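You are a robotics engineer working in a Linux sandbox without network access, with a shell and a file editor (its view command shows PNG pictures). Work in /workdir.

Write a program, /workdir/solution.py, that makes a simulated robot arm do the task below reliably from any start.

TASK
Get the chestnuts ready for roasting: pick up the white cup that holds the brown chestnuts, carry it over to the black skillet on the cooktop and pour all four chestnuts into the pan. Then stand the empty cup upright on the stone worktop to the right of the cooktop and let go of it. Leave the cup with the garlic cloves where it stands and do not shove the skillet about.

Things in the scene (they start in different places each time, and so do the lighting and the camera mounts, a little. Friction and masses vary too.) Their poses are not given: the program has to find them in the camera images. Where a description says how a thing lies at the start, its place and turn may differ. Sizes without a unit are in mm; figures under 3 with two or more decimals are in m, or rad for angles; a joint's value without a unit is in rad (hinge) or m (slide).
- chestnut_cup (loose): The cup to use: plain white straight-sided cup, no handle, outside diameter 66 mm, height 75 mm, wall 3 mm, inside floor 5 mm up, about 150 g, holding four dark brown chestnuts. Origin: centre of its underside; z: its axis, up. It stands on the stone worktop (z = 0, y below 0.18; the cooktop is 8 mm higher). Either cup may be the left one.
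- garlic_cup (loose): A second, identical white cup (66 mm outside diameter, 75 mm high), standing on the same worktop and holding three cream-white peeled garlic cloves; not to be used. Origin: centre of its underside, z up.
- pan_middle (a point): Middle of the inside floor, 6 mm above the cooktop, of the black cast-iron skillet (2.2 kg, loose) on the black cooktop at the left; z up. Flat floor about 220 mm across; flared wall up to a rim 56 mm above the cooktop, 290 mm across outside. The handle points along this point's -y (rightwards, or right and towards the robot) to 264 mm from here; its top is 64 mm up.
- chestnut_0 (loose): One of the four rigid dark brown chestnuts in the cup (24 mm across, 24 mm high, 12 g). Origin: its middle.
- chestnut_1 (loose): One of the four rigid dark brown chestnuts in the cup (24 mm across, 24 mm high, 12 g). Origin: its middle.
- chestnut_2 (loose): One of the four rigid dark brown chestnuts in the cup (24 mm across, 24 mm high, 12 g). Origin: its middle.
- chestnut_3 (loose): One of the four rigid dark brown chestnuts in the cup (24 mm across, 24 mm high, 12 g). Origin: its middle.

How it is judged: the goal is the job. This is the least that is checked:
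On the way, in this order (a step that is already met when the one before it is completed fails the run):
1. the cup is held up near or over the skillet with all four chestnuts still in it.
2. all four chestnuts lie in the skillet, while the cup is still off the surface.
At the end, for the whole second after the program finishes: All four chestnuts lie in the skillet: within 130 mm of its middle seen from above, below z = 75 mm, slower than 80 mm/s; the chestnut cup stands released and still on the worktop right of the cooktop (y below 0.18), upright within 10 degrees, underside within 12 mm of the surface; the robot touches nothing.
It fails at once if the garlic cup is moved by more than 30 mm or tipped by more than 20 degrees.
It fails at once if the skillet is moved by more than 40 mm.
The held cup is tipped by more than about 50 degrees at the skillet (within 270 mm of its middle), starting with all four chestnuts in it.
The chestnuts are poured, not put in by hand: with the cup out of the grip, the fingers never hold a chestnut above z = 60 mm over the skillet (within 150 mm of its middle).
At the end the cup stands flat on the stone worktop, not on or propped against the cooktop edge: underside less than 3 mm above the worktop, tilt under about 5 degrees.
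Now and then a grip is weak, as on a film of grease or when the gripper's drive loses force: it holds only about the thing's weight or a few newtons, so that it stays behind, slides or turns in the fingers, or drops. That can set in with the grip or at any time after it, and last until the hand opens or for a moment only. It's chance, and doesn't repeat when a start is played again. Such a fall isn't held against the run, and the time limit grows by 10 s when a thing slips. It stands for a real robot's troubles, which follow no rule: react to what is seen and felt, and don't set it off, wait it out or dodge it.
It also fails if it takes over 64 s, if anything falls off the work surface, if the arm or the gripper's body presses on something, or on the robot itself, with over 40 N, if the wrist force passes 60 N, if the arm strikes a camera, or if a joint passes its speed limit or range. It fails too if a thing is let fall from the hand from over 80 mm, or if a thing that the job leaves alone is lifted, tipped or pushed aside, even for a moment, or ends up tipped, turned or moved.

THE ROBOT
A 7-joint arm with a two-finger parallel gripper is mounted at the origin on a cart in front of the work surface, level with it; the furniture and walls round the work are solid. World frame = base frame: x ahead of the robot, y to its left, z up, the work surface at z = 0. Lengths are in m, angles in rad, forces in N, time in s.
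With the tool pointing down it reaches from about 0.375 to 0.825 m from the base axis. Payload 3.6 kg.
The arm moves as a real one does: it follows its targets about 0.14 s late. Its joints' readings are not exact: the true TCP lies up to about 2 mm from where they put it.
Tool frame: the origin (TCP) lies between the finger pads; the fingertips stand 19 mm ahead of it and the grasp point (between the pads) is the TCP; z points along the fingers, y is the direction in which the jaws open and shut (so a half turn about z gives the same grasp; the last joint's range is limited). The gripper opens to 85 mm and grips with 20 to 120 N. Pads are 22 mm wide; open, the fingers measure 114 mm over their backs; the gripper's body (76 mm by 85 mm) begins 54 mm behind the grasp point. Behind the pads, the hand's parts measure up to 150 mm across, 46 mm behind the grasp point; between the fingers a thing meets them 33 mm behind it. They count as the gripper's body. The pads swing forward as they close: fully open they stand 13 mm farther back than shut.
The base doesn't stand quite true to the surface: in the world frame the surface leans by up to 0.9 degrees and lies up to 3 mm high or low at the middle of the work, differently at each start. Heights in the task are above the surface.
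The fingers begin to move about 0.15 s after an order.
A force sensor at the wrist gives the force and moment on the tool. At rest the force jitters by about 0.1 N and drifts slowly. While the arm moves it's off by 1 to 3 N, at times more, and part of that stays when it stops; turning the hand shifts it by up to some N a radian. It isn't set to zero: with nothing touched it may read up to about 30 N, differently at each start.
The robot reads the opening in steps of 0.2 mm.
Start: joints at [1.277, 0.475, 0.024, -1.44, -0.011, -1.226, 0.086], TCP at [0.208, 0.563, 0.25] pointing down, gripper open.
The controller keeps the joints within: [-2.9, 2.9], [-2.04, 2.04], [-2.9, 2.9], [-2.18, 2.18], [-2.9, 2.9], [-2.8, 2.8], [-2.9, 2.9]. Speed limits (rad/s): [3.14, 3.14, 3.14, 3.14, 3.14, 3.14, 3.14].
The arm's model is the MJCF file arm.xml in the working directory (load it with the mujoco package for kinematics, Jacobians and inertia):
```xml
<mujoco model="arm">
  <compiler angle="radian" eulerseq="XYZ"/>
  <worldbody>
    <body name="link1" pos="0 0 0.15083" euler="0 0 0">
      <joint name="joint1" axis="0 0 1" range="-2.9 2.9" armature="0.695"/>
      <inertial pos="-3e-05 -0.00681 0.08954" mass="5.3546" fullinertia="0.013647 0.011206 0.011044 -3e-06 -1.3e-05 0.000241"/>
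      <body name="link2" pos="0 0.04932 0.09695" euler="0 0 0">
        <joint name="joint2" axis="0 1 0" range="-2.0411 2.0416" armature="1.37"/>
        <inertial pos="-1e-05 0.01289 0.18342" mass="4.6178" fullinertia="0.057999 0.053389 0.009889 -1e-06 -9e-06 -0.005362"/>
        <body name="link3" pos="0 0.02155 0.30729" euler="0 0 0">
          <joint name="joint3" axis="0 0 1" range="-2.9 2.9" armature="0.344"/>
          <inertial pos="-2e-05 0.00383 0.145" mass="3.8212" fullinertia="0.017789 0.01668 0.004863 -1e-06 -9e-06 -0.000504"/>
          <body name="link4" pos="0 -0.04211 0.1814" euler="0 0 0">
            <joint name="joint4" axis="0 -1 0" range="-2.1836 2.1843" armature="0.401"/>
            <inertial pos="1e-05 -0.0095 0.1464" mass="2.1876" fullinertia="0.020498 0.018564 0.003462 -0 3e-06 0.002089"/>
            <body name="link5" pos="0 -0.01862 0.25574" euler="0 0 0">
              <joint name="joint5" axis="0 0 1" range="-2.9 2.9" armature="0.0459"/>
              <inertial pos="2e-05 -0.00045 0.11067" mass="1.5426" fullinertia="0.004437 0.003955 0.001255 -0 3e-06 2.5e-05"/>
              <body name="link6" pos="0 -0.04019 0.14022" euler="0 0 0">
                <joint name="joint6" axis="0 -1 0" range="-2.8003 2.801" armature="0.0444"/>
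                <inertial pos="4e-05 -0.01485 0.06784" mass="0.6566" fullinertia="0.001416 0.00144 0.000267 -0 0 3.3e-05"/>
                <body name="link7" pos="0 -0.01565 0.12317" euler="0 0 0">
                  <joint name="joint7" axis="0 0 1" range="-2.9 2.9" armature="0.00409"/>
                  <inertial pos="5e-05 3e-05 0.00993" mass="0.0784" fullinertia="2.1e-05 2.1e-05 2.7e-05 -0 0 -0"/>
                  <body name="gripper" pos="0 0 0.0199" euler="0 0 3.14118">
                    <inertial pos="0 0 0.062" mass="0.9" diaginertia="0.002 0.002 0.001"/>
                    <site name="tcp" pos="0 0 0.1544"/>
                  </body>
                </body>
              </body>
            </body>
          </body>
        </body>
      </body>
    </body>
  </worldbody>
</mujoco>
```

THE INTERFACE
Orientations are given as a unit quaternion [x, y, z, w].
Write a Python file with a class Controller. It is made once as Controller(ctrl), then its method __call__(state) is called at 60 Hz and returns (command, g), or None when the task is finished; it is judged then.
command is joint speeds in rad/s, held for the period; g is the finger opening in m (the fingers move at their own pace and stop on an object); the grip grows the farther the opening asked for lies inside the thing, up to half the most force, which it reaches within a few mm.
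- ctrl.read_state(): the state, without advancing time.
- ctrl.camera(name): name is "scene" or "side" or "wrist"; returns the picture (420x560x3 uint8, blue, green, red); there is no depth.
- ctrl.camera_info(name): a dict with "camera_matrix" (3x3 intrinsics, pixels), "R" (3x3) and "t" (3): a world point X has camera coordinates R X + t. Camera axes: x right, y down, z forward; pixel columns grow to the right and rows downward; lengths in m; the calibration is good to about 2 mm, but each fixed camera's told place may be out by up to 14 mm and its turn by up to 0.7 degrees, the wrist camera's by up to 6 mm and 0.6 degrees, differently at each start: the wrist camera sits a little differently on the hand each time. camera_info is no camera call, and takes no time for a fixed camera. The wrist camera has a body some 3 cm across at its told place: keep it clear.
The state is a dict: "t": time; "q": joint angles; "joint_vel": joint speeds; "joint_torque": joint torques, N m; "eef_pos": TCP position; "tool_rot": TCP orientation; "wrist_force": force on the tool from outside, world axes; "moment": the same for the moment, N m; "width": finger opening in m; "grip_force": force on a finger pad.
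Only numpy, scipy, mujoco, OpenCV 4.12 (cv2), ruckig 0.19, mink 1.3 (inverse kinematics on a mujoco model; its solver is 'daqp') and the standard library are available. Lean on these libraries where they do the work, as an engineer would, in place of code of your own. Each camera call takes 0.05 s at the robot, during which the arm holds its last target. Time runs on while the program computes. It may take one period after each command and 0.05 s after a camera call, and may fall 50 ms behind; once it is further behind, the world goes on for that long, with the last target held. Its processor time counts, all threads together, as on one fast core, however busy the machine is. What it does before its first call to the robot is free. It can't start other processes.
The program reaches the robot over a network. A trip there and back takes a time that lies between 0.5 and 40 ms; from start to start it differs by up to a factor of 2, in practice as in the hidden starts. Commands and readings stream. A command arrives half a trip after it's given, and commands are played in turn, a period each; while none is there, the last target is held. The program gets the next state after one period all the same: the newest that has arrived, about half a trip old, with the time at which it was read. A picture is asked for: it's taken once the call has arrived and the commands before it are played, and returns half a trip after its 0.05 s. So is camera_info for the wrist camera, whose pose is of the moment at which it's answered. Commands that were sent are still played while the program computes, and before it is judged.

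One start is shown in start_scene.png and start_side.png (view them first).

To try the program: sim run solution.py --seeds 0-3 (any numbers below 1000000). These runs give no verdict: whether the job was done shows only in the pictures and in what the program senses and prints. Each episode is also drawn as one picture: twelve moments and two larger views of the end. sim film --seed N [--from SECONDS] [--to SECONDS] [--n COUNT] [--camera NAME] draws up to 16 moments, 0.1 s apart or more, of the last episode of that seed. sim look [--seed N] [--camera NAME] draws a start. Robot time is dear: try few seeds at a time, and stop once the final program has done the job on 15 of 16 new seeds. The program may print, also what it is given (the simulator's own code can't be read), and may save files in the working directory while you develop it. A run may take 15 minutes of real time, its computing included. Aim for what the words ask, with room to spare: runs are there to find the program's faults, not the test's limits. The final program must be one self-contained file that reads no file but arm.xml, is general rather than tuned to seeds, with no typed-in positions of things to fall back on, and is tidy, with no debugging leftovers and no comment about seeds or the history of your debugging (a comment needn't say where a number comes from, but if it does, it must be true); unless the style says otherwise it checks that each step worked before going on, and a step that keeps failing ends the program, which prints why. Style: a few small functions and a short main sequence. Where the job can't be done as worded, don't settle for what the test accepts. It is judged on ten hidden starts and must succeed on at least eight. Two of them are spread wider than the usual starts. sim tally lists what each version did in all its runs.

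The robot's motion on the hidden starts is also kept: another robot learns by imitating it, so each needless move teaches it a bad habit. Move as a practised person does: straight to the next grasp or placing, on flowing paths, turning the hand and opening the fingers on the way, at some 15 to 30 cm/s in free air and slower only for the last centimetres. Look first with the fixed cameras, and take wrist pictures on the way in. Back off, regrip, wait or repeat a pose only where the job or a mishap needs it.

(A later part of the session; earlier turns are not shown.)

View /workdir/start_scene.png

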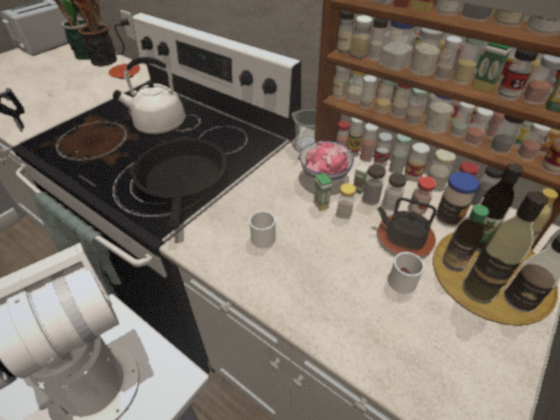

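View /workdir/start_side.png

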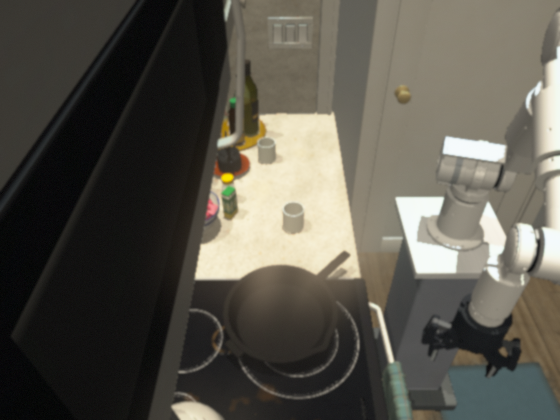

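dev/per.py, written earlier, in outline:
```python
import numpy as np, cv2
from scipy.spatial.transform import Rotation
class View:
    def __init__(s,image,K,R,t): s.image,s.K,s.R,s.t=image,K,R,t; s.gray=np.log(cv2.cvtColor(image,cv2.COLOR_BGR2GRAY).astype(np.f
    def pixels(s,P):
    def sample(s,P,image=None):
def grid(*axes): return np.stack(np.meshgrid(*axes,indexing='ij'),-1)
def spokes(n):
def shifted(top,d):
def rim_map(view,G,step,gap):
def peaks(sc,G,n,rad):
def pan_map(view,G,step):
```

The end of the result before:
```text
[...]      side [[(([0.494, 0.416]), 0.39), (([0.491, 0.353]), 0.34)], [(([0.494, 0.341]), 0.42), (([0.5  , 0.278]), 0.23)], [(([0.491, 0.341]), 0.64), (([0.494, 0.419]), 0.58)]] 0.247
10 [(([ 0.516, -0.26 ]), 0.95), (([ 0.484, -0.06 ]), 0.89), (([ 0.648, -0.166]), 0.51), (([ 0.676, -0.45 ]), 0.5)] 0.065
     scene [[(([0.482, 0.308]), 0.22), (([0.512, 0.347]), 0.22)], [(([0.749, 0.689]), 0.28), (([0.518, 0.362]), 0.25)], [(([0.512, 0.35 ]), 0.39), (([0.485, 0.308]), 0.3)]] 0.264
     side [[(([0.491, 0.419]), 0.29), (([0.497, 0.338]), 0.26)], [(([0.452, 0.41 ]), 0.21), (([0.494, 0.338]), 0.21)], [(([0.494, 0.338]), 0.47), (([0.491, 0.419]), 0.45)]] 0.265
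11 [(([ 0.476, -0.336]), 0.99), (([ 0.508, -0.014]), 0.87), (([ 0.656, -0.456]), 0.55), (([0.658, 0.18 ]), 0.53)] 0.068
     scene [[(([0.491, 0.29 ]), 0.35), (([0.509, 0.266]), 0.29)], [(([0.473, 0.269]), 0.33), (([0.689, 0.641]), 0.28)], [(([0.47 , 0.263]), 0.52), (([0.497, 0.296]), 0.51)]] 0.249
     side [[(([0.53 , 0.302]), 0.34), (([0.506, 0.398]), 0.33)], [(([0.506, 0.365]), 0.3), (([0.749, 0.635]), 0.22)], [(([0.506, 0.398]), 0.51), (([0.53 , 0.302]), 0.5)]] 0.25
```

```bash
cd /workdir; cat > dev/t2.py <<'E'
import pickle
from per import *
rows=[]
for n in ('side','scene'):
  ims=[]
  for i in (0,2,4,7,8,9,10,11):
    d=pickle.load(open(f'dev/g{i}.pkl','rb'))
    V=View(d[n][0],d[n][1]['camera_matrix'],d[n][1]['R'],d[n][1]['t'])
    G=grid(np.arange(.75,.24,-.0012),np.arange(.6,.08,-.0012),[.064])[:,:,0]
    ims.append(np.clip((V.sample(G)-3.2)*190,0,255).astype(np.uint8))
  rows+=[np.hstack(ims[:4]),np.hstack(ims[4:])]
cv2.imwrite('dev/t.png',np.vstack(rows))
E
python dev/t2.py
```

View /workdir/dev/t.png

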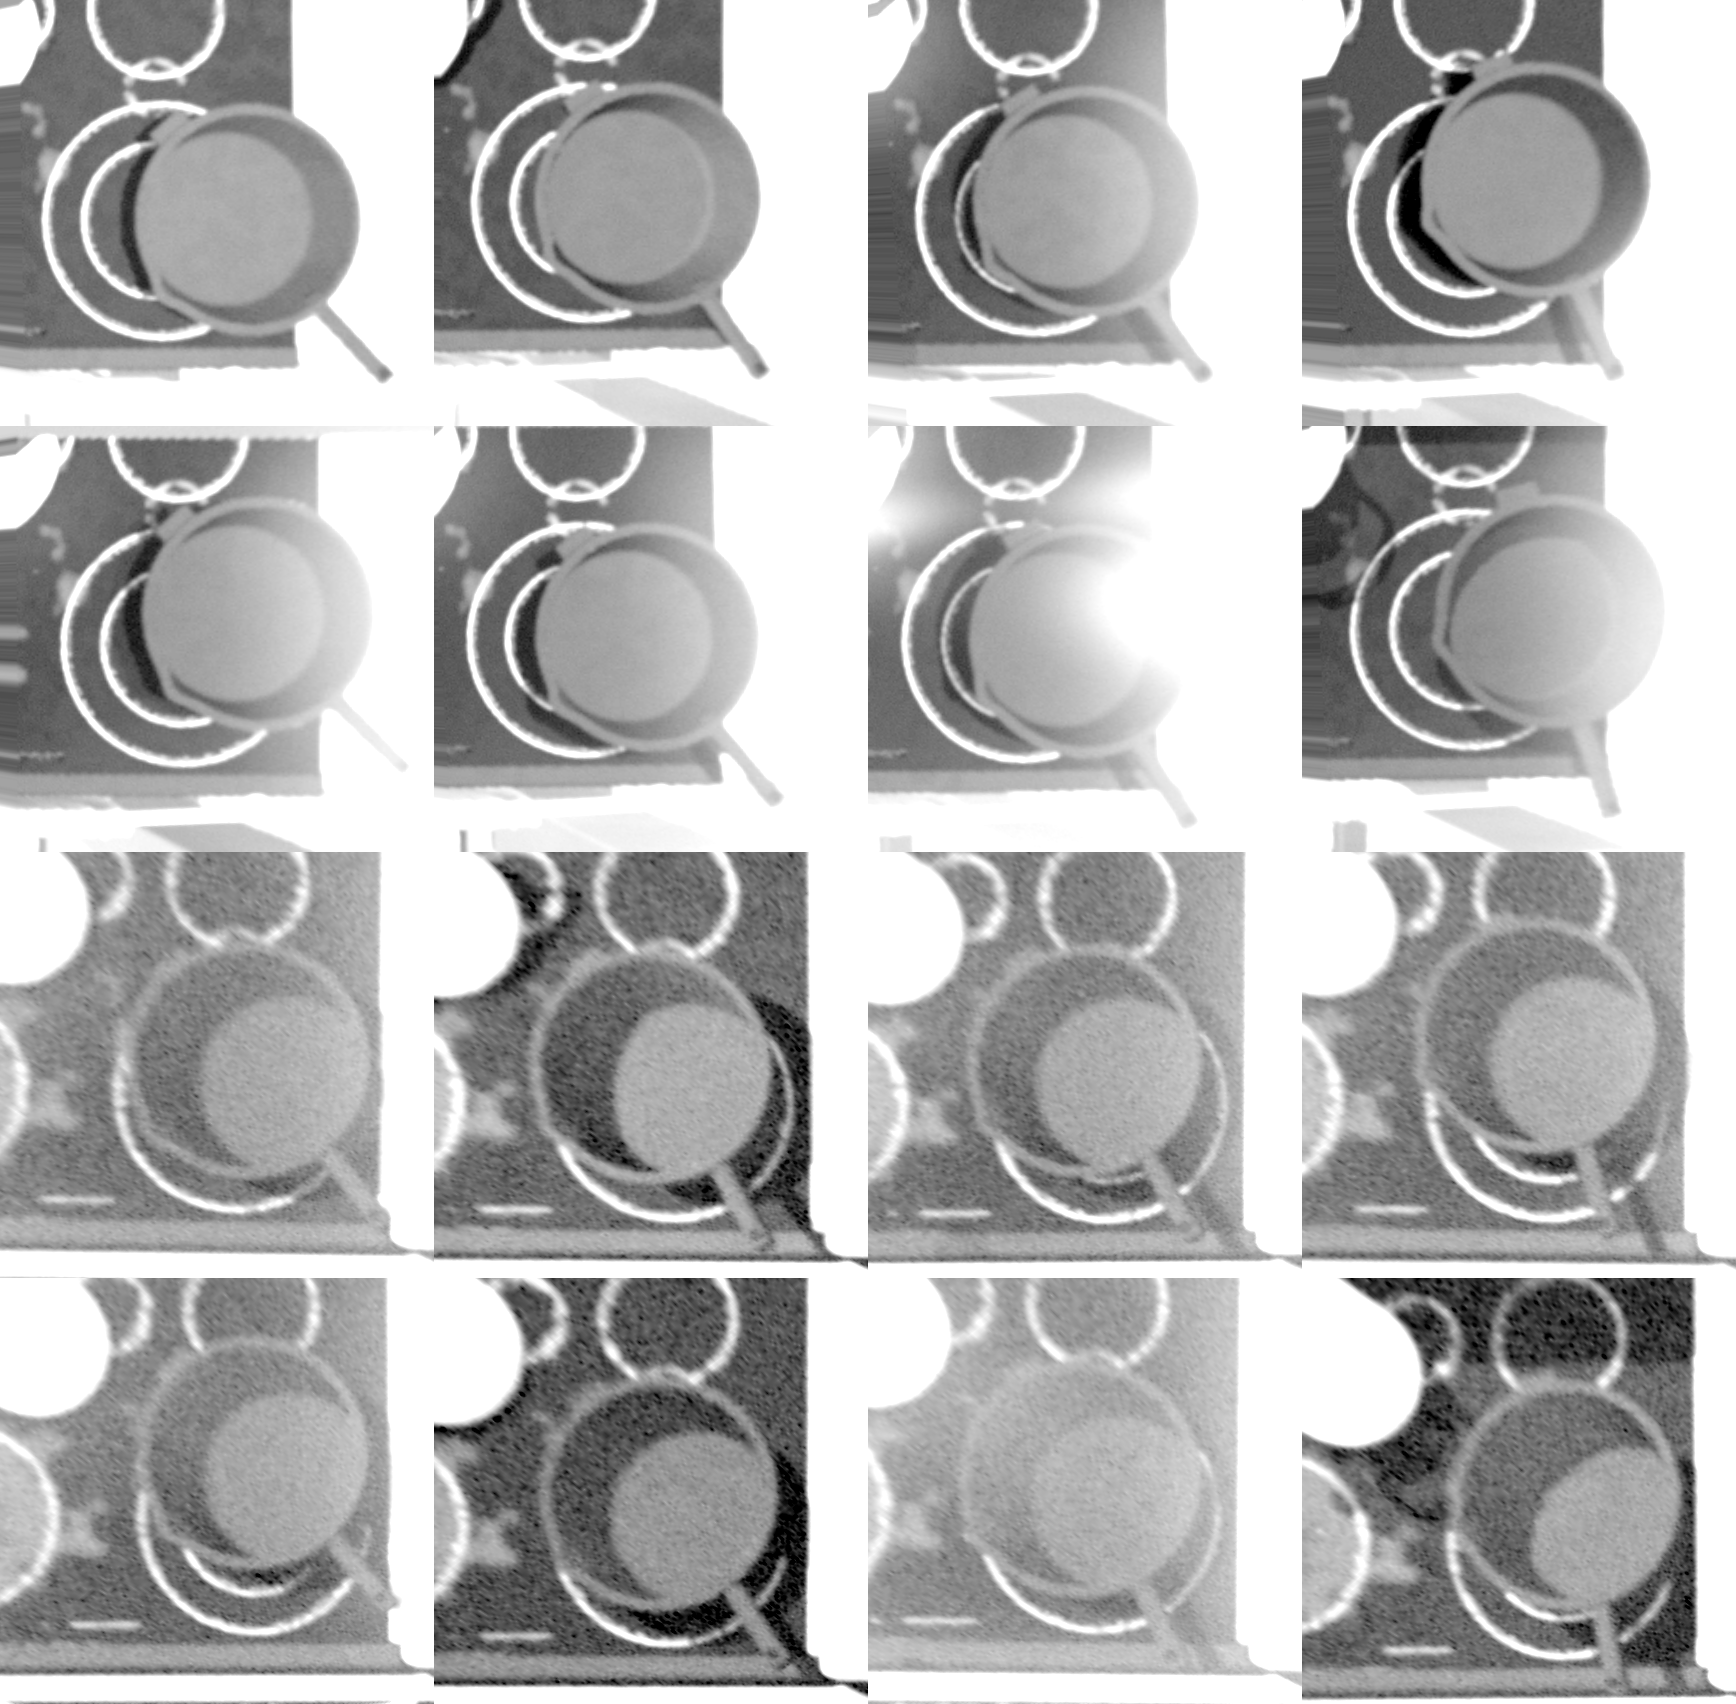

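```bash
cd /workdir; cat >> dev/per.py <<'E'

def ring_scores(view,x,y,z,radius,gap,contrast,step):
    m=int((radius+gap)/step)+2
    G=grid(np.arange(x[0]-m*step,x[1]+m*step,step),np.arange(y[0]-m*step,y[1]+m*step,step),[z])[:,:,0]
    top=view.sample(G); n0,n1=top.shape[0]-2*m,top.shape[1]-2*m
    def at(d):
        i,j=np.round(d[:2]/step).astype(int)+m
        return top[i:i+n0,j:j+n1]
    S=[]
    for u in spokes(32):
        r=at(u*radius)
        S.append(np.clip(r-at(u*(radius-gap)),-contrast,contrast)+.5*np.clip(r-at(u*(radius+gap)),-contrast,contrast))
    S=np.array(S)/(1.5*contrast)
    return G[m:-m,m:-m],S,top,m
E
cat > dev/t1.py <<'E'
import pickle,time,sys,glob
from per import *
np.set_printoptions(precision=3,suppress=True,linewidth=200)
ims=[]
for i in range(12):
    d=pickle.load(open(f'dev/g{i}.pkl','rb'))
    V={n:View(d[n][0],d[n][1]['camera_matrix'],d[n][1]['R'],d[n][1]['t']) for n in('scene','side')}
    t=time.time()
    G,S,top,m=ring_scores(V['scene'],(.3,.7),(-.55,.2),.075,.0315,.005,.04,.002)
    sc=(S.mean(0)+S.reshape(8,4,*S.shape[1:]).mean(1).min(0))/2
    pk=peaks(sc,G,3,.05)
    print(i,[(p[:2],round(float(s),2)) for p,s in pk],round(time.time()-t,3))
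    for p,_ in pk[:2]:
        P=grid(np.arange(-.027,.028,.001),np.arange(-.027,.028,.001),[0])[:,:,0]; P=P[np.linalg.norm(P,axis=-1)<.028]
        c=V['scene'].sample((p+P)[None],V['scene'].image)[0].astype(float)+5
        red=np.log(c[:,2]/c[:,1]); g=np.log(c.sum(1))
        print('        red',round(np.sort(red)[-15:].mean()-np.median(red),3),'dark',round(np.median(g)-np.sort(g)[:15].mean(),3))
    for n in V:
        t=time.time();V[n].gray=cv2.GaussianBlur(V[n].gray,(0,0),.8)
        G,S,top,m=ring_scores(V[n],(.35,.7),(.18,.6),.064,.134,.01,.05,.003)
        th=cv2.morphologyEx(top,cv2.MORPH_TOPHAT,np.ones((7,7),np.uint8))>.45
        k=cv2.getStructuringElement(cv2.MORPH_ELLIPSE,(81,81)).astype(np.float32)
        pen=cv2.filter2D(th.astype(np.float32),-1,k/k.sum())[m:-m,m:-m]
        print('    ',n,[[(p[:2],round(float(s),2)) for p,s in peaks(q,G,2,.03)] for q in (S.mean(0),S.mean(0)-10*pen)],round(time.time()-t,3))
E
python dev/t1.py | sed 's/array//g'
cat > dev/t3.py <<'E'
import pickle,time
from per import *
np.set_printoptions(precision=1,suppress=True,linewidth=200)
ims=[];E=[]
for i in range(12):
    d=pickle.load(open(f'dev/g{i}.pkl','rb')); im,ci=d['wrist']
    Rt=Rotation.from_quat(d['st']['tool_rot']).as_matrix()
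    V=View(im,ci['camera_matrix'],ci['R']@Rt,ci['R']@d['st']['eef_pos']+ci['t'])
    P,N=pad_fit(V,.006); off=np.zeros(3);t=time.time()
    for span,step,w in((.008,.001,.0012),(.001,.00025,.0005)):
        a=np.arange(-span,span+1e-6,step); D=off+grid(a,a,a).reshape(-1,1,3)
        sc=np.clip(V.sample(D+P+N*w)-V.sample(D+P-N*w),-.6,.6).mean(1); off=D[sc.argmax(),0]
    print(i,off*1e3,sc.max(),time.time()-t);E.append(off)
    uv=V.pixels(P+off)
    im=cv2.resize(im,None,fx=2,fy=2,interpolation=cv2.INTER_CUBIC)
    for u in uv: cv2.circle(im,(int(u[0]*2+.5),int(u[1]*2+.5)),1,(0,0,255),-1)
    ims.append(im[540:,:900])
print(np.mean(E,0)*1e3)
cv2.imwrite('dev/t.png',np.vstack([np.hstack(ims[i:i+2]) for i in range(0,8,2)]))
E
python dev/t3.py
```

View /workdir/dev/t.png

```bash
cd /workdir; cat > dev/k.py <<'E'
import mujoco,mink,numpy as np,time
from scipy.spatial.transform import Rotation as Ro
np.set_printoptions(precision=2,suppress=True,linewidth=200)
m=mujoco.MjModel.from_xml_path('arm.xml'); c=mink.Configuration(m)
q0=np.array([1.277,0.475,0.024,-1.44,-0.011,-1.226,0.086])
T=mink.FrameTask('tcp','site',1.,.3,lm_damping=1e-3); P=mink.PostureTask(m,cost=[0,0,.003,0,0,0,0]); P.set_target(q0*0)
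def rot(y,p,r): return Ro.from_euler('ZYX',[y,p,r]).as_matrix()@np.array([[0,0,1],[0,-1,0],[1,0,0.]])
def go(a,b,n=100):
    Q=[]
    for s in np.linspace(0,1,n):
        x=a+(b-a)*s
        T.set_target(mink.SE3.from_rotation_and_translation(mink.SO3.from_matrix(rot(*x[3:])),x[:3]))
        c.integrate_inplace(mink.solve_ik(c,[T,P],1,'daqp',damping=1e-6),1);Q.append(c.q.copy())
    Q=np.array(Q)
    print('    q',Q[-1],'maxrate',np.abs(np.diff(Q,axis=0)).max(0)*n,'min j4,|j6|',Q[:,3].min().round(2),np.abs(Q[:,5]).min().round(2),'err',np.linalg.norm(T.compute_error(c)).round(4),'elbow',c.data.body('link4').xpos)
d=np.radians
for cup,yaw,py,roll in(((.5,-.05),-70,-45,140),((.5,-.05),-70,-45,-140),((.42,0),-80,-50,140),((.42,0),-90,-50,140),((.55,-.1),-60,-30,140),((.5,-.25),45,90,140),((.5,-.25),45,90,-140),((.43,-.2),60,100,-140),((.45,-.36),20,90,-140)):
    c.update(q0); print(cup,yaw,py,roll)
    y0=d(yaw)+1.2-np.arctan2(cup[1],cup[0]); 
    a=np.array([.208,.563,.25,y0,d(90),y0-d(70)])
    b=np.array([*cup,.05,d(yaw),d(30),0]);t=time.time(); go(a,b)
    e=np.array([.5,.32,.15,d(py),d(30),0]);go(b,e)
    f=np.array([.5,.32,.12,d(py),d(20),d(roll)]);go(e,f)
print((time.time()-t)/300)
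E
python dev/k.py
```

```text
0 [(([ 0.514, -0.24 ]), 0.72), (([ 0.496, -0.074]), 0.53), (([ 0.668, -0.464]), 0.37)] 0.083
        red 0.028 dark 0.03
        red 0.154 dark 0.28
     scene [[(([0.503, 0.312]), 0.55), (([0.455, 0.321]), 0.48)], [(([0.503, 0.312]), 0.55), (([0.455, 0.321]), 0.48)]] 0.033
     side [[(([0.482, 0.414]), 0.53), (([0.488, 0.297]), 0.48)], [(([0.488, 0.297]), 0.48), (([0.485, 0.333]), 0.28)]] 0.025
1 [(([ 0.452, -0.194]), 0.91), (([ 0.514, -0.014]), 0.89), (([ 0.636, -0.176]), 0.42)] 0.056
        red 0.737 dark 1.024
        red 0.012 dark 0.098
     scene [[(([0.542, 0.279]), 0.57), (([0.458, 0.309]), 0.48)], [(([0.542, 0.279]), 0.57), (([0.539, 0.417]), 0.31)]] 0.019
     side [[(([0.491, 0.405]), 0.55), (([0.533, 0.276]), 0.48)], [(([0.533, 0.276]), 0.48), (([0.536, 0.246]), 0.18)]] 0.023
2 [(([ 0.496, -0.22 ]), 0.86), (([ 0.508, -0.104]), 0.7), (([ 0.656, -0.446]), 0.49)] 0.049
        red 0.56 dark 1.033
        red 0.015 dark 0.098
     scene [[(([0.497, 0.342]), 0.69), (([0.527, 0.45 ]), 0.35)], [(([0.497, 0.342]), 0.69), (([0.527, 0.45 ]), 0.35)]] 0.022
     side [[(([0.512, 0.339]), 0.65), (([0.5  , 0.417]), 0.48)], [(([0.512, 0.339]), 0.65), (([0.419, 0.246]), 0.19)]] 0.022
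3 [(([ 0.478, -0.32 ]), 0.74), (([ 0.554, -0.078]), 0.57), (([ 0.642, -0.356]), 0.41)] 0.046
        red 0.02 dark 0.072
        red 0.111 dark 0.161
     scene [[(([0.491, 0.306]), 0.67), (([0.44 , 0.294]), 0.41)], [(([0.491, 0.306]), 0.67), (([0.44 , 0.294]), 0.41)]] 0.022
     side [[(([0.5  , 0.306]), 0.55), (([0.491, 0.408]), 0.47)], [(([0.5  , 0.306]), 0.55), (([0.605, 0.246]), 0.22)]] 0.021
4 [(([ 0.442, -0.102]), 0.58), (([ 0.518, -0.216]), 0.49), (([ 0.648, -0.168]), 0.41)] 0.053
        red 0.316 dark 0.425
        red 0.021 dark 0.137
     scene [[(([0.503, 0.342]), 0.69), (([0.443, 0.309]), 0.37)], [(([0.503, 0.342]), 0.69), (([0.443, 0.309]), 0.37)]] 0.022
     side [[(([0.488, 0.405]), 0.56), (([0.509, 0.333]), 0.53)], [(([0.509, 0.333]), 0.53), (([0.488, 0.405]), 0.5)]] 0.02
5 [(([ 0.542, -0.286]), 0.58), (([0.436, 0.002]), 0.55), (([0.32 , 0.176]), 0.47)] 0.051
        red 0.026 dark 0.317
        red 0.357 dark 0.459
     scene [[(([0.53 , 0.294]), 0.67), (([0.446, 0.306]), 0.43)], [(([0.53 , 0.294]), 0.67), (([0.53 , 0.426]), 0.38)]] 0.022
     side [[(([0.494, 0.405]), 0.53), (([0.53 , 0.288]), 0.52)], [(([0.53 , 0.288]), 0.52), (([0.383, 0.183]), 0.21)]] 0.021
6 [(([ 0.48 , -0.048]), 0.53), (([ 0.556, -0.234]), 0.5), (([ 0.666, -0.16 ]), 0.39)] 0.048
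        red 0.016 dark 0.099
        red 0.308 dark 0.529
     scene [[(([0.503, 0.333]), 0.68), (([0.455, 0.321]), 0.38)], [(([0.503, 0.333]), 0.68), (([0.455, 0.321]), 0.38)]] 0.02
     side [[(([0.494, 0.318]), 0.58), (([0.5  , 0.414]), 0.44)], [(([0.494, 0.318]), 0.58), (([0.608, 0.261]), 0.18)]] 0.019
7 [(([ 0.488, -0.104]), 0.7), (([ 0.56 , -0.266]), 0.64), (([ 0.654, -0.456]), 0.43)] 0.05
        red 0.017 dark 0.07
        red 0.3 dark 0.35
     scene [[(([0.533, 0.321]), 0.71), (([0.443, 0.306]), 0.49)], [(([0.533, 0.321]), 0.71), (([0.692, 0.366]), 0.36)]] 0.022
     side [[(([0.536, 0.315]), 0.55), (([0.494, 0.408]), 0.52)], [(([0.536, 0.315]), 0.55), (([0.536, 0.351]), 0.27)]] 0.019
8 [(([ 0.554, -0.114]), 0.57), (([ 0.486, -0.314]), 0.56), (([ 0.652, -0.186]), 0.39)] 0.053
        red 0.098 dark 0.232
        red 0.021 dark 0.136
     scene [[(([0.542, 0.3  ]), 0.7), (([0.461, 0.294]), 0.54)], [(([0.542, 0.3  ]), 0.7), (([0.698, 0.36 ]), 0.34)]] 0.019
     side [[(([0.524, 0.288]), 0.59), (([0.479, 0.39 ]), 0.54)], [(([0.524, 0.288]), 0.59), (([0.524, 0.33 ]), 0.21)]] 0.023
9 [(([ 0.438, -0.348]), 0.66), (([ 0.538, -0.032]), 0.57), (([ 0.648, -0.164]), 0.38)] 0.042
        red 0.772 dark 1.003
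        red 0.022 dark 0.095
     scene [[(([0.494, 0.336]), 0.67), (([0.443, 0.321]), 0.44)], [(([0.494, 0.336]), 0.67), (([0.443, 0.321]), 0.44)]] 0.019
     side [[(([0.494, 0.423]), 0.61), (([0.497, 0.339]), 0.5)], [(([0.497, 0.339]), 0.5), (([0.494, 0.423]), 0.26)]] 0.018
10 [(([ 0.516, -0.26 ]), 0.89), (([ 0.484, -0.06 ]), 0.85), (([ 0.648, -0.166]), 0.44)] 0.044
        red 0.018 dark 0.175
        red 0.167 dark 0.481
     scene [[(([0.512, 0.348]), 0.51), (([0.428, 0.456]), 0.33)], [(([0.512, 0.348]), 0.51), (([0.461, 0.315]), 0.32)]] 0.019
     side [[(([0.485, 0.423]), 0.5), (([0.491, 0.339]), 0.49)], [(([0.491, 0.339]), 0.49), (([0.485, 0.423]), 0.43)]] 0.018
11 [(([ 0.476, -0.336]), 0.98), (([ 0.508, -0.014]), 0.81), (([0.302, 0.14 ]), 0.44)] 0.052
        red 0.031 dark 0.245
        red 0.072 dark 0.196
     scene [[(([0.428, 0.288]), 0.47), (([0.482, 0.282]), 0.43)], [(([0.482, 0.282]), 0.43), (([0.428, 0.288]), 0.39)]] 0.024
     side [[(([0.527, 0.3  ]), 0.58), (([0.5  , 0.405]), 0.56)], [(([0.527, 0.3  ]), 0.58), (([0.491, 0.312]), 0.18)]] 0.035
0 [-2.   2.  -2.8] 0.34232062 0.08586645126342773
1 [-2.5 -3.8 -1.8] 0.33450297 0.06617426872253418
2 [-4.8  1.  -0.2] 0.4359152 0.06863284111022949
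3 [ 1.2  0.5 -3.5] 0.29434568 0.06739044189453125
4 [1.8 1.5 1. ] 0.29967654 0.0740363597869873
5 [4.  1.8 1.8] 0.34137526 0.06474852561950684
6 [-0.2  2.3 -5.2] 0.38353002 0.06965923309326172
7 [ 0.  -1.2 -1.8] 0.34080628 0.0827634334564209
8 [-1.8 -2.  -2. ] 0.35521555 0.08271574974060059
9 [ 0.   2.7 -2.5] 0.33240005 0.08445882797241211
10 [-2.5 -3.8  2.3] 0.30786982 0.07696819305419922
11 [-5.2  2.   0.8] 0.39248657 0.08109569549560547
[-1.   0.3 -1.2]
```

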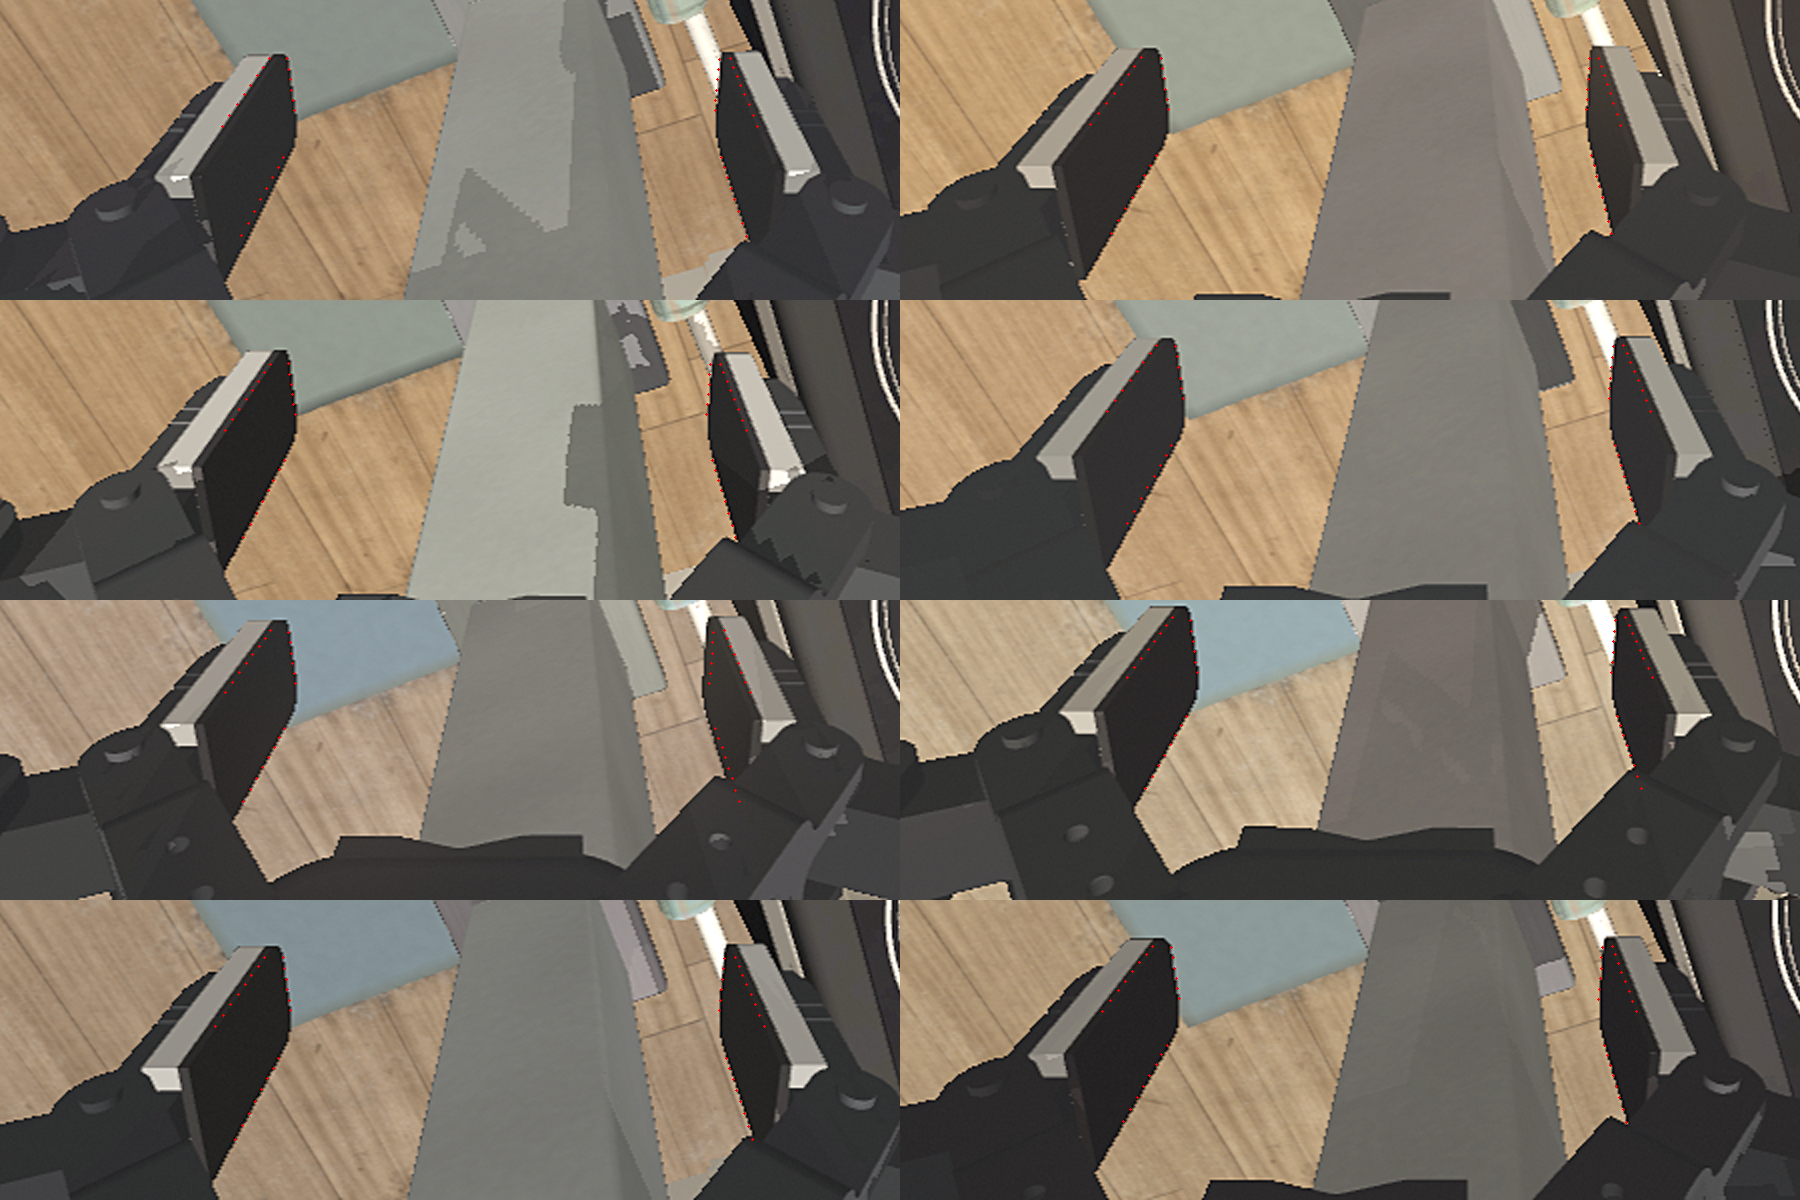

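```text
(0.5, -0.05) -70 -45 140
    q [ 0.8   0.95 -0.46 -2.15 -1.23 -0.71  2.9 ] maxrate [6.25 3.12 6.3  2.28 6.15 5.76 6.71] min j4,|j6| -2.18 0.36 err 0.0013 elbow [0.25 0.3  0.55]
    q [ 1.03  0.76  0.   -1.8  -1.08 -1.27  2.55] maxrate [0.85 0.85 1.99 0.66 0.46 1.46 0.52] min j4,|j6| -2.16 0.71 err 0.0 elbow [0.15 0.3  0.6 ]
    q [ 1.42  2.04 -2.12 -1.68  1.49 -1.21  2.9 ] maxrate [5.52 2.8  7.9  1.39 4.48 4.05 2.63] min j4,|j6| -1.8 0.83 err 0.3038 elbow [-0.03  0.46  0.06]
(0.5, -0.05) -70 -45 -140
    q [ 0.8   0.95 -0.46 -2.15 -1.23 -0.71  2.9 ] maxrate [6.25 3.12 6.3  2.28 6.15 5.76 6.71] min j4,|j6| -2.18 0.36 err 0.0013 elbow [0.25 0.3  0.55]
    q [ 1.03  0.76  0.   -1.8  -1.08 -1.27  2.55] maxrate [0.85 0.85 1.99 0.66 0.46 1.46 0.52] min j4,|j6| -2.16 0.71 err 0.0 elbow [0.15 0.3  0.6 ]
    q [ 1.06  0.89  0.   -1.8  -1.17 -1.37  0.26] maxrate [0.03 0.14 0.05 0.02 0.14 0.13 2.34] min j4,|j6| -1.81 1.26 err 0.0 elbow [0.16 0.35 0.56]
(0.42, 0) -80 -50 140
    q [ 0.83  0.87 -0.24 -2.16 -0.93 -0.96  2.9 ] maxrate [3.85 2.43 3.74 1.99 2.26 2.42 3.73] min j4,|j6| -2.18 0.81 err 0.0012 elbow [0.23 0.29 0.57]
    q [ 1.03  0.79  0.   -1.73 -1.   -1.33  2.54] maxrate [0.48 0.45 1.16 0.6  0.31 0.92 0.53] min j4,|j6| -2.16 0.96 err 0.0 elbow [0.15 0.31 0.59]
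    q [ 1.36  2.04 -2.2  -1.64  1.47 -1.32  2.9 ] maxrate [5.09 2.77 7.42 1.35 4.6  3.64 2.61] min j4,|j6| -1.73 0.94 err 0.3507 elbow [0.   0.46 0.06]
(0.42, 0) -90 -50 140
    q [ 0.67  0.85 -0.09 -2.07 -0.84 -1.13  2.9 ] maxrate [1.9  2.08 4.12 1.82 1.55 1.46 3.32] min j4,|j6| -2.16 1.03 err 0.0011 elbow [0.27 0.25 0.57]
    q [ 1.03  0.79  0.   -1.73 -1.   -1.33  2.54] maxrate [0.58 0.29 0.71 0.45 0.3  0.6  0.51] min j4,|j6| -2.07 1.13 err 0.0 elbow [0.15 0.31 0.59]
    q [ 1.36  2.04 -2.2  -1.64  1.47 -1.32  2.9 ] maxrate [5.09 2.77 7.42 1.35 4.6  3.64 2.61] min j4,|j6| -1.73 0.94 err 0.3507 elbow [0.   0.46 0.06]
(0.55, -0.1) -60 -30 140
    q [ 1.02  1.46 -1.03 -2.03 -0.08 -0.03  1.82] maxrate [5.76 3.14 7.65 2.56 4.37 2.42 6.06] min j4,|j6| -2.18 0.0 err 0.0002 elbow [0.21 0.44 0.34]
    q [ 1.02  0.67  0.   -2.01 -1.34 -1.1   2.62] maxrate [ 4.8  11.1  10.71  2.09 32.19 14.3  27.31] min j4,|j6| -2.18 0.02 err 0.0 elbow [0.13 0.27 0.63]
    q [ 1.58  2.04 -1.93 -1.76  1.52 -0.93  2.9 ] maxrate [10.28  3.55 13.58  2.1   5.34  7.73  2.69] min j4,|j6| -2.02 0.47 err 0.146 elbow [-0.09  0.45  0.06]
(0.5, -0.25) 45 90 140
    q [-0.92  0.87  0.   -1.72  1.18 -1.19 -2.55] maxrate [3.25 1.38 0.43 2.5  1.77 1.64 4.13] min j4,|j6| -2.15 0.83 err 0.0002 elbow [ 0.25 -0.28  0.56]
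    q [ 0.13  0.64  0.   -1.81  1.31 -1.09 -2.35] maxrate [1.22 0.42 0.01 0.77 0.24 0.12 0.76] min j4,|j6| -1.97 1.09 err 0.0 elbow [0.29 0.07 0.64]
    q [ 0.07  0.79 -0.   -1.82  1.45 -1.23 -0.13] maxrate [0.07 0.16 0.03 0.02 0.18 0.15 2.27] min j4,|j6| -1.82 1.09 err 0.0 elbow [0.34 0.05 0.59]
(0.5, -0.25) 45 90 -140
    q [-0.92  0.87  0.   -1.72  1.18 -1.19 -2.55] maxrate [3.25 1.38 0.43 2.5  1.77 1.64 4.13] min j4,|j6| -2.15 0.83 err 0.0002 elbow [ 0.25 -0.28  0.56]
    q [ 0.13  0.64  0.   -1.81  1.31 -1.09 -2.35] maxrate [1.22 0.42 0.01 0.77 0.24 0.12 0.76] min j4,|j6| -1.97 1.09 err 0.0 elbow [0.29 0.07 0.64]
    q [-0.89  1.7   1.85 -2.18 -1.04 -0.73 -2.9 ] maxrate [12.05  4.74 17.17  2.68  6.21  9.01  2.72] min j4,|j6| -2.18 0.3 err 0.0426 elbow [ 0.37 -0.32  0.15]
(0.43, -0.2) 60 100 -140
    q [-0.91  0.86  0.   -1.78  0.99 -1.29 -2.66] maxrate [3.13 1.37 0.4  2.22 1.56 1.29 4.01] min j4,|j6| -2.16 0.9 err 0.0002 elbow [ 0.25 -0.27  0.57]
    q [ 0.14  0.7   0.   -1.69  1.17 -1.22 -2.32] maxrate [1.17 0.39 0.02 0.93 0.3  0.21 0.77] min j4,|j6| -1.94 1.21 err 0.0 elbow [0.31 0.07 0.62]
    q [-0.78  2.04  2.19 -2.12 -1.12 -1.24 -2.9 ] maxrate [ 8.21  6.22 12.21  2.06  5.24  7.4   2.67] min j4,|j6| -2.12 0.57 err 0.0169 elbow [ 0.36 -0.23 -0.  ]
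(0.45, -0.36) 20 90 -140
    q [-1.14  0.83  0.   -1.83  1.38 -1.07 -2.6 ] maxrate [7.31 2.33 7.57 3.09 4.11 2.55 6.81] min j4,|j6| -2.18 0.73 err 0.0001 elbow [ 0.18 -0.32  0.58]
    q [ 0.13  0.64  0.   -1.81  1.31 -1.09 -2.35] maxrate [1.58 0.42 0.01 1.25 0.41 0.19 1.02] min j4,|j6| -2.09 1.07 err 0.0 elbow [0.29 0.07 0.64]
    q [-0.89  1.7   1.85 -2.18 -1.04 -0.73 -2.9 ] maxrate [12.05  4.74 17.17  2.68  6.21  9.01  2.72] min j4,|j6| -2.18 0.3 err 0.0426 elbow [ 0.37 -0.32  0.15]
0.0007274770736694336
```

```bash
cd /workdir; cat > dev/k2.py <<'E'
exec(open('dev/k.py').read().split('d=np.radians')[0])
d=np.radians
P=mink.PostureTask(m,cost=[0,0,.1,0,0,0,0])
def ik(x,sw,side):
    c.update(np.array([np.arctan2(x[1],x[0])-side*.5,.8,sw,-1.8,side*1.1,-1.1,-side*2.5])); P.set_target(np.ones(7)*sw)
    T.set_target(mink.SE3.from_rotation_and_translation(mink.SO3.from_matrix(rot(*x[3:])),x[:3]))
    for _ in range(30): c.integrate_inplace(mink.solve_ik(c,[T,P],1,'daqp',damping=1e-4,limits=[]),1)
    return c.q.copy()
import logging; logging.disable(logging.WARNING)
for side in(-1,1):
  for r in(.4,.5,.6):
    for rel in (50,65,80,95,110):
      for z in (.05,):
        wr=np.hypot(r-.257*np.cos(d(rel)),.257*np.sin(d(rel)))
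        if not .42<wr<.62: continue
        print(side,r,rel,round(wr,2),*[ik(np.array([r,0,z,side*d(rel),d(p),0]),side*sw,side)[[3,5,6]] for p,sw in((30,0),(30,.2),(30,.4),(40,.2))])
E
python dev/k2.py
```

```text
-1 0.4 80 0.44 [-2.25 -1.09  3.05] [-2.21 -0.97  2.96] [-2.17 -0.84  2.83] [-2.25 -0.84  2.87]
-1 0.4 95 0.49 [-2.07 -1.2   2.95] [-2.03 -1.11  2.83] [-1.99 -1.01  2.68] [-2.08 -0.98  2.77]
-1 0.4 110 0.54 [-1.91 -1.33  2.91] [-1.87 -1.26  2.79] [-1.82 -1.19  2.64] [-1.93 -1.12  2.74]
-1 0.5 65 0.46 [-2.21 -1.06  3.01] [-2.18 -0.92  2.97] [-2.15 -0.77  2.91] [-2.19 -0.77  2.84]
-1 0.5 80 0.52 [-2.02 -1.16  2.87] [-1.98 -1.03  2.79] [-1.94 -0.91  2.67] [-2.01 -0.9   2.68]
-1 0.5 95 0.58 [-1.82 -1.3   2.79] [-1.78 -1.2   2.69] [-1.74 -1.11  2.55] [-1.83 -1.07  2.61]
-1 0.6 50 0.48 [-2.15 -1.    2.96] [-2.13 -0.86  2.99] [-2.1  -0.71  3.02] [-2.11 -0.67  2.82]
-1 0.6 65 0.54 [-1.97 -1.07  2.8 ] [-1.94 -0.93  2.76] [-1.91 -0.79  2.7 ] [-1.94 -0.79  2.6 ]
-1 0.6 80 0.61 [-1.75 -1.21  2.69] [-1.72 -1.1   2.6 ] [-1.68 -0.98  2.49] [-1.74 -0.97  2.49]
1 0.4 80 0.44 [-2.01 -1.2  -2.81] [-2.04 -1.09 -2.73] [-2.08 -0.99 -2.64] [-2.08 -0.96 -2.62]
1 0.4 95 0.49 [-1.86 -1.32 -2.76] [-1.9  -1.22 -2.67] [-1.94 -1.14 -2.57] [-1.96 -1.09 -2.59]
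1 0.4 110 0.54 [-1.74 -1.43 -2.76] [-1.78 -1.35 -2.66] [-1.82 -1.28 -2.55] [-1.85 -1.21 -2.61]
1 0.5 65 0.46 [-1.94 -1.12 -2.71] [-1.97 -1.   -2.66] [-2.01 -0.88 -2.6 ] [-1.99 -0.86 -2.5 ]
1 0.5 80 0.52 [-1.77 -1.26 -2.63] [-1.81 -1.15 -2.56] [-1.85 -1.04 -2.47] [-1.85 -1.01 -2.44]
1 0.5 95 0.58 [-1.61 -1.4  -2.6 ] [-1.65 -1.31 -2.52] [-1.69 -1.22 -2.42] [-1.71 -1.17 -2.44]
1 0.6 50 0.48 [-1.88 -0.99 -2.62] [-1.91 -0.87 -2.62] [-1.94 -0.74 -2.6 ] [-1.89 -0.71 -2.38]
1 0.6 65 0.54 [-1.7  -1.13 -2.5 ] [-1.73 -1.01 -2.46] [-1.77 -0.9  -2.39] [-1.74 -0.88 -2.29]
1 0.6 80 0.61 [-1.51 -1.31 -2.44] [-1.55 -1.2  -2.38] [-1.59 -1.1  -2.3 ] [-1.58 -1.08 -2.26]
```

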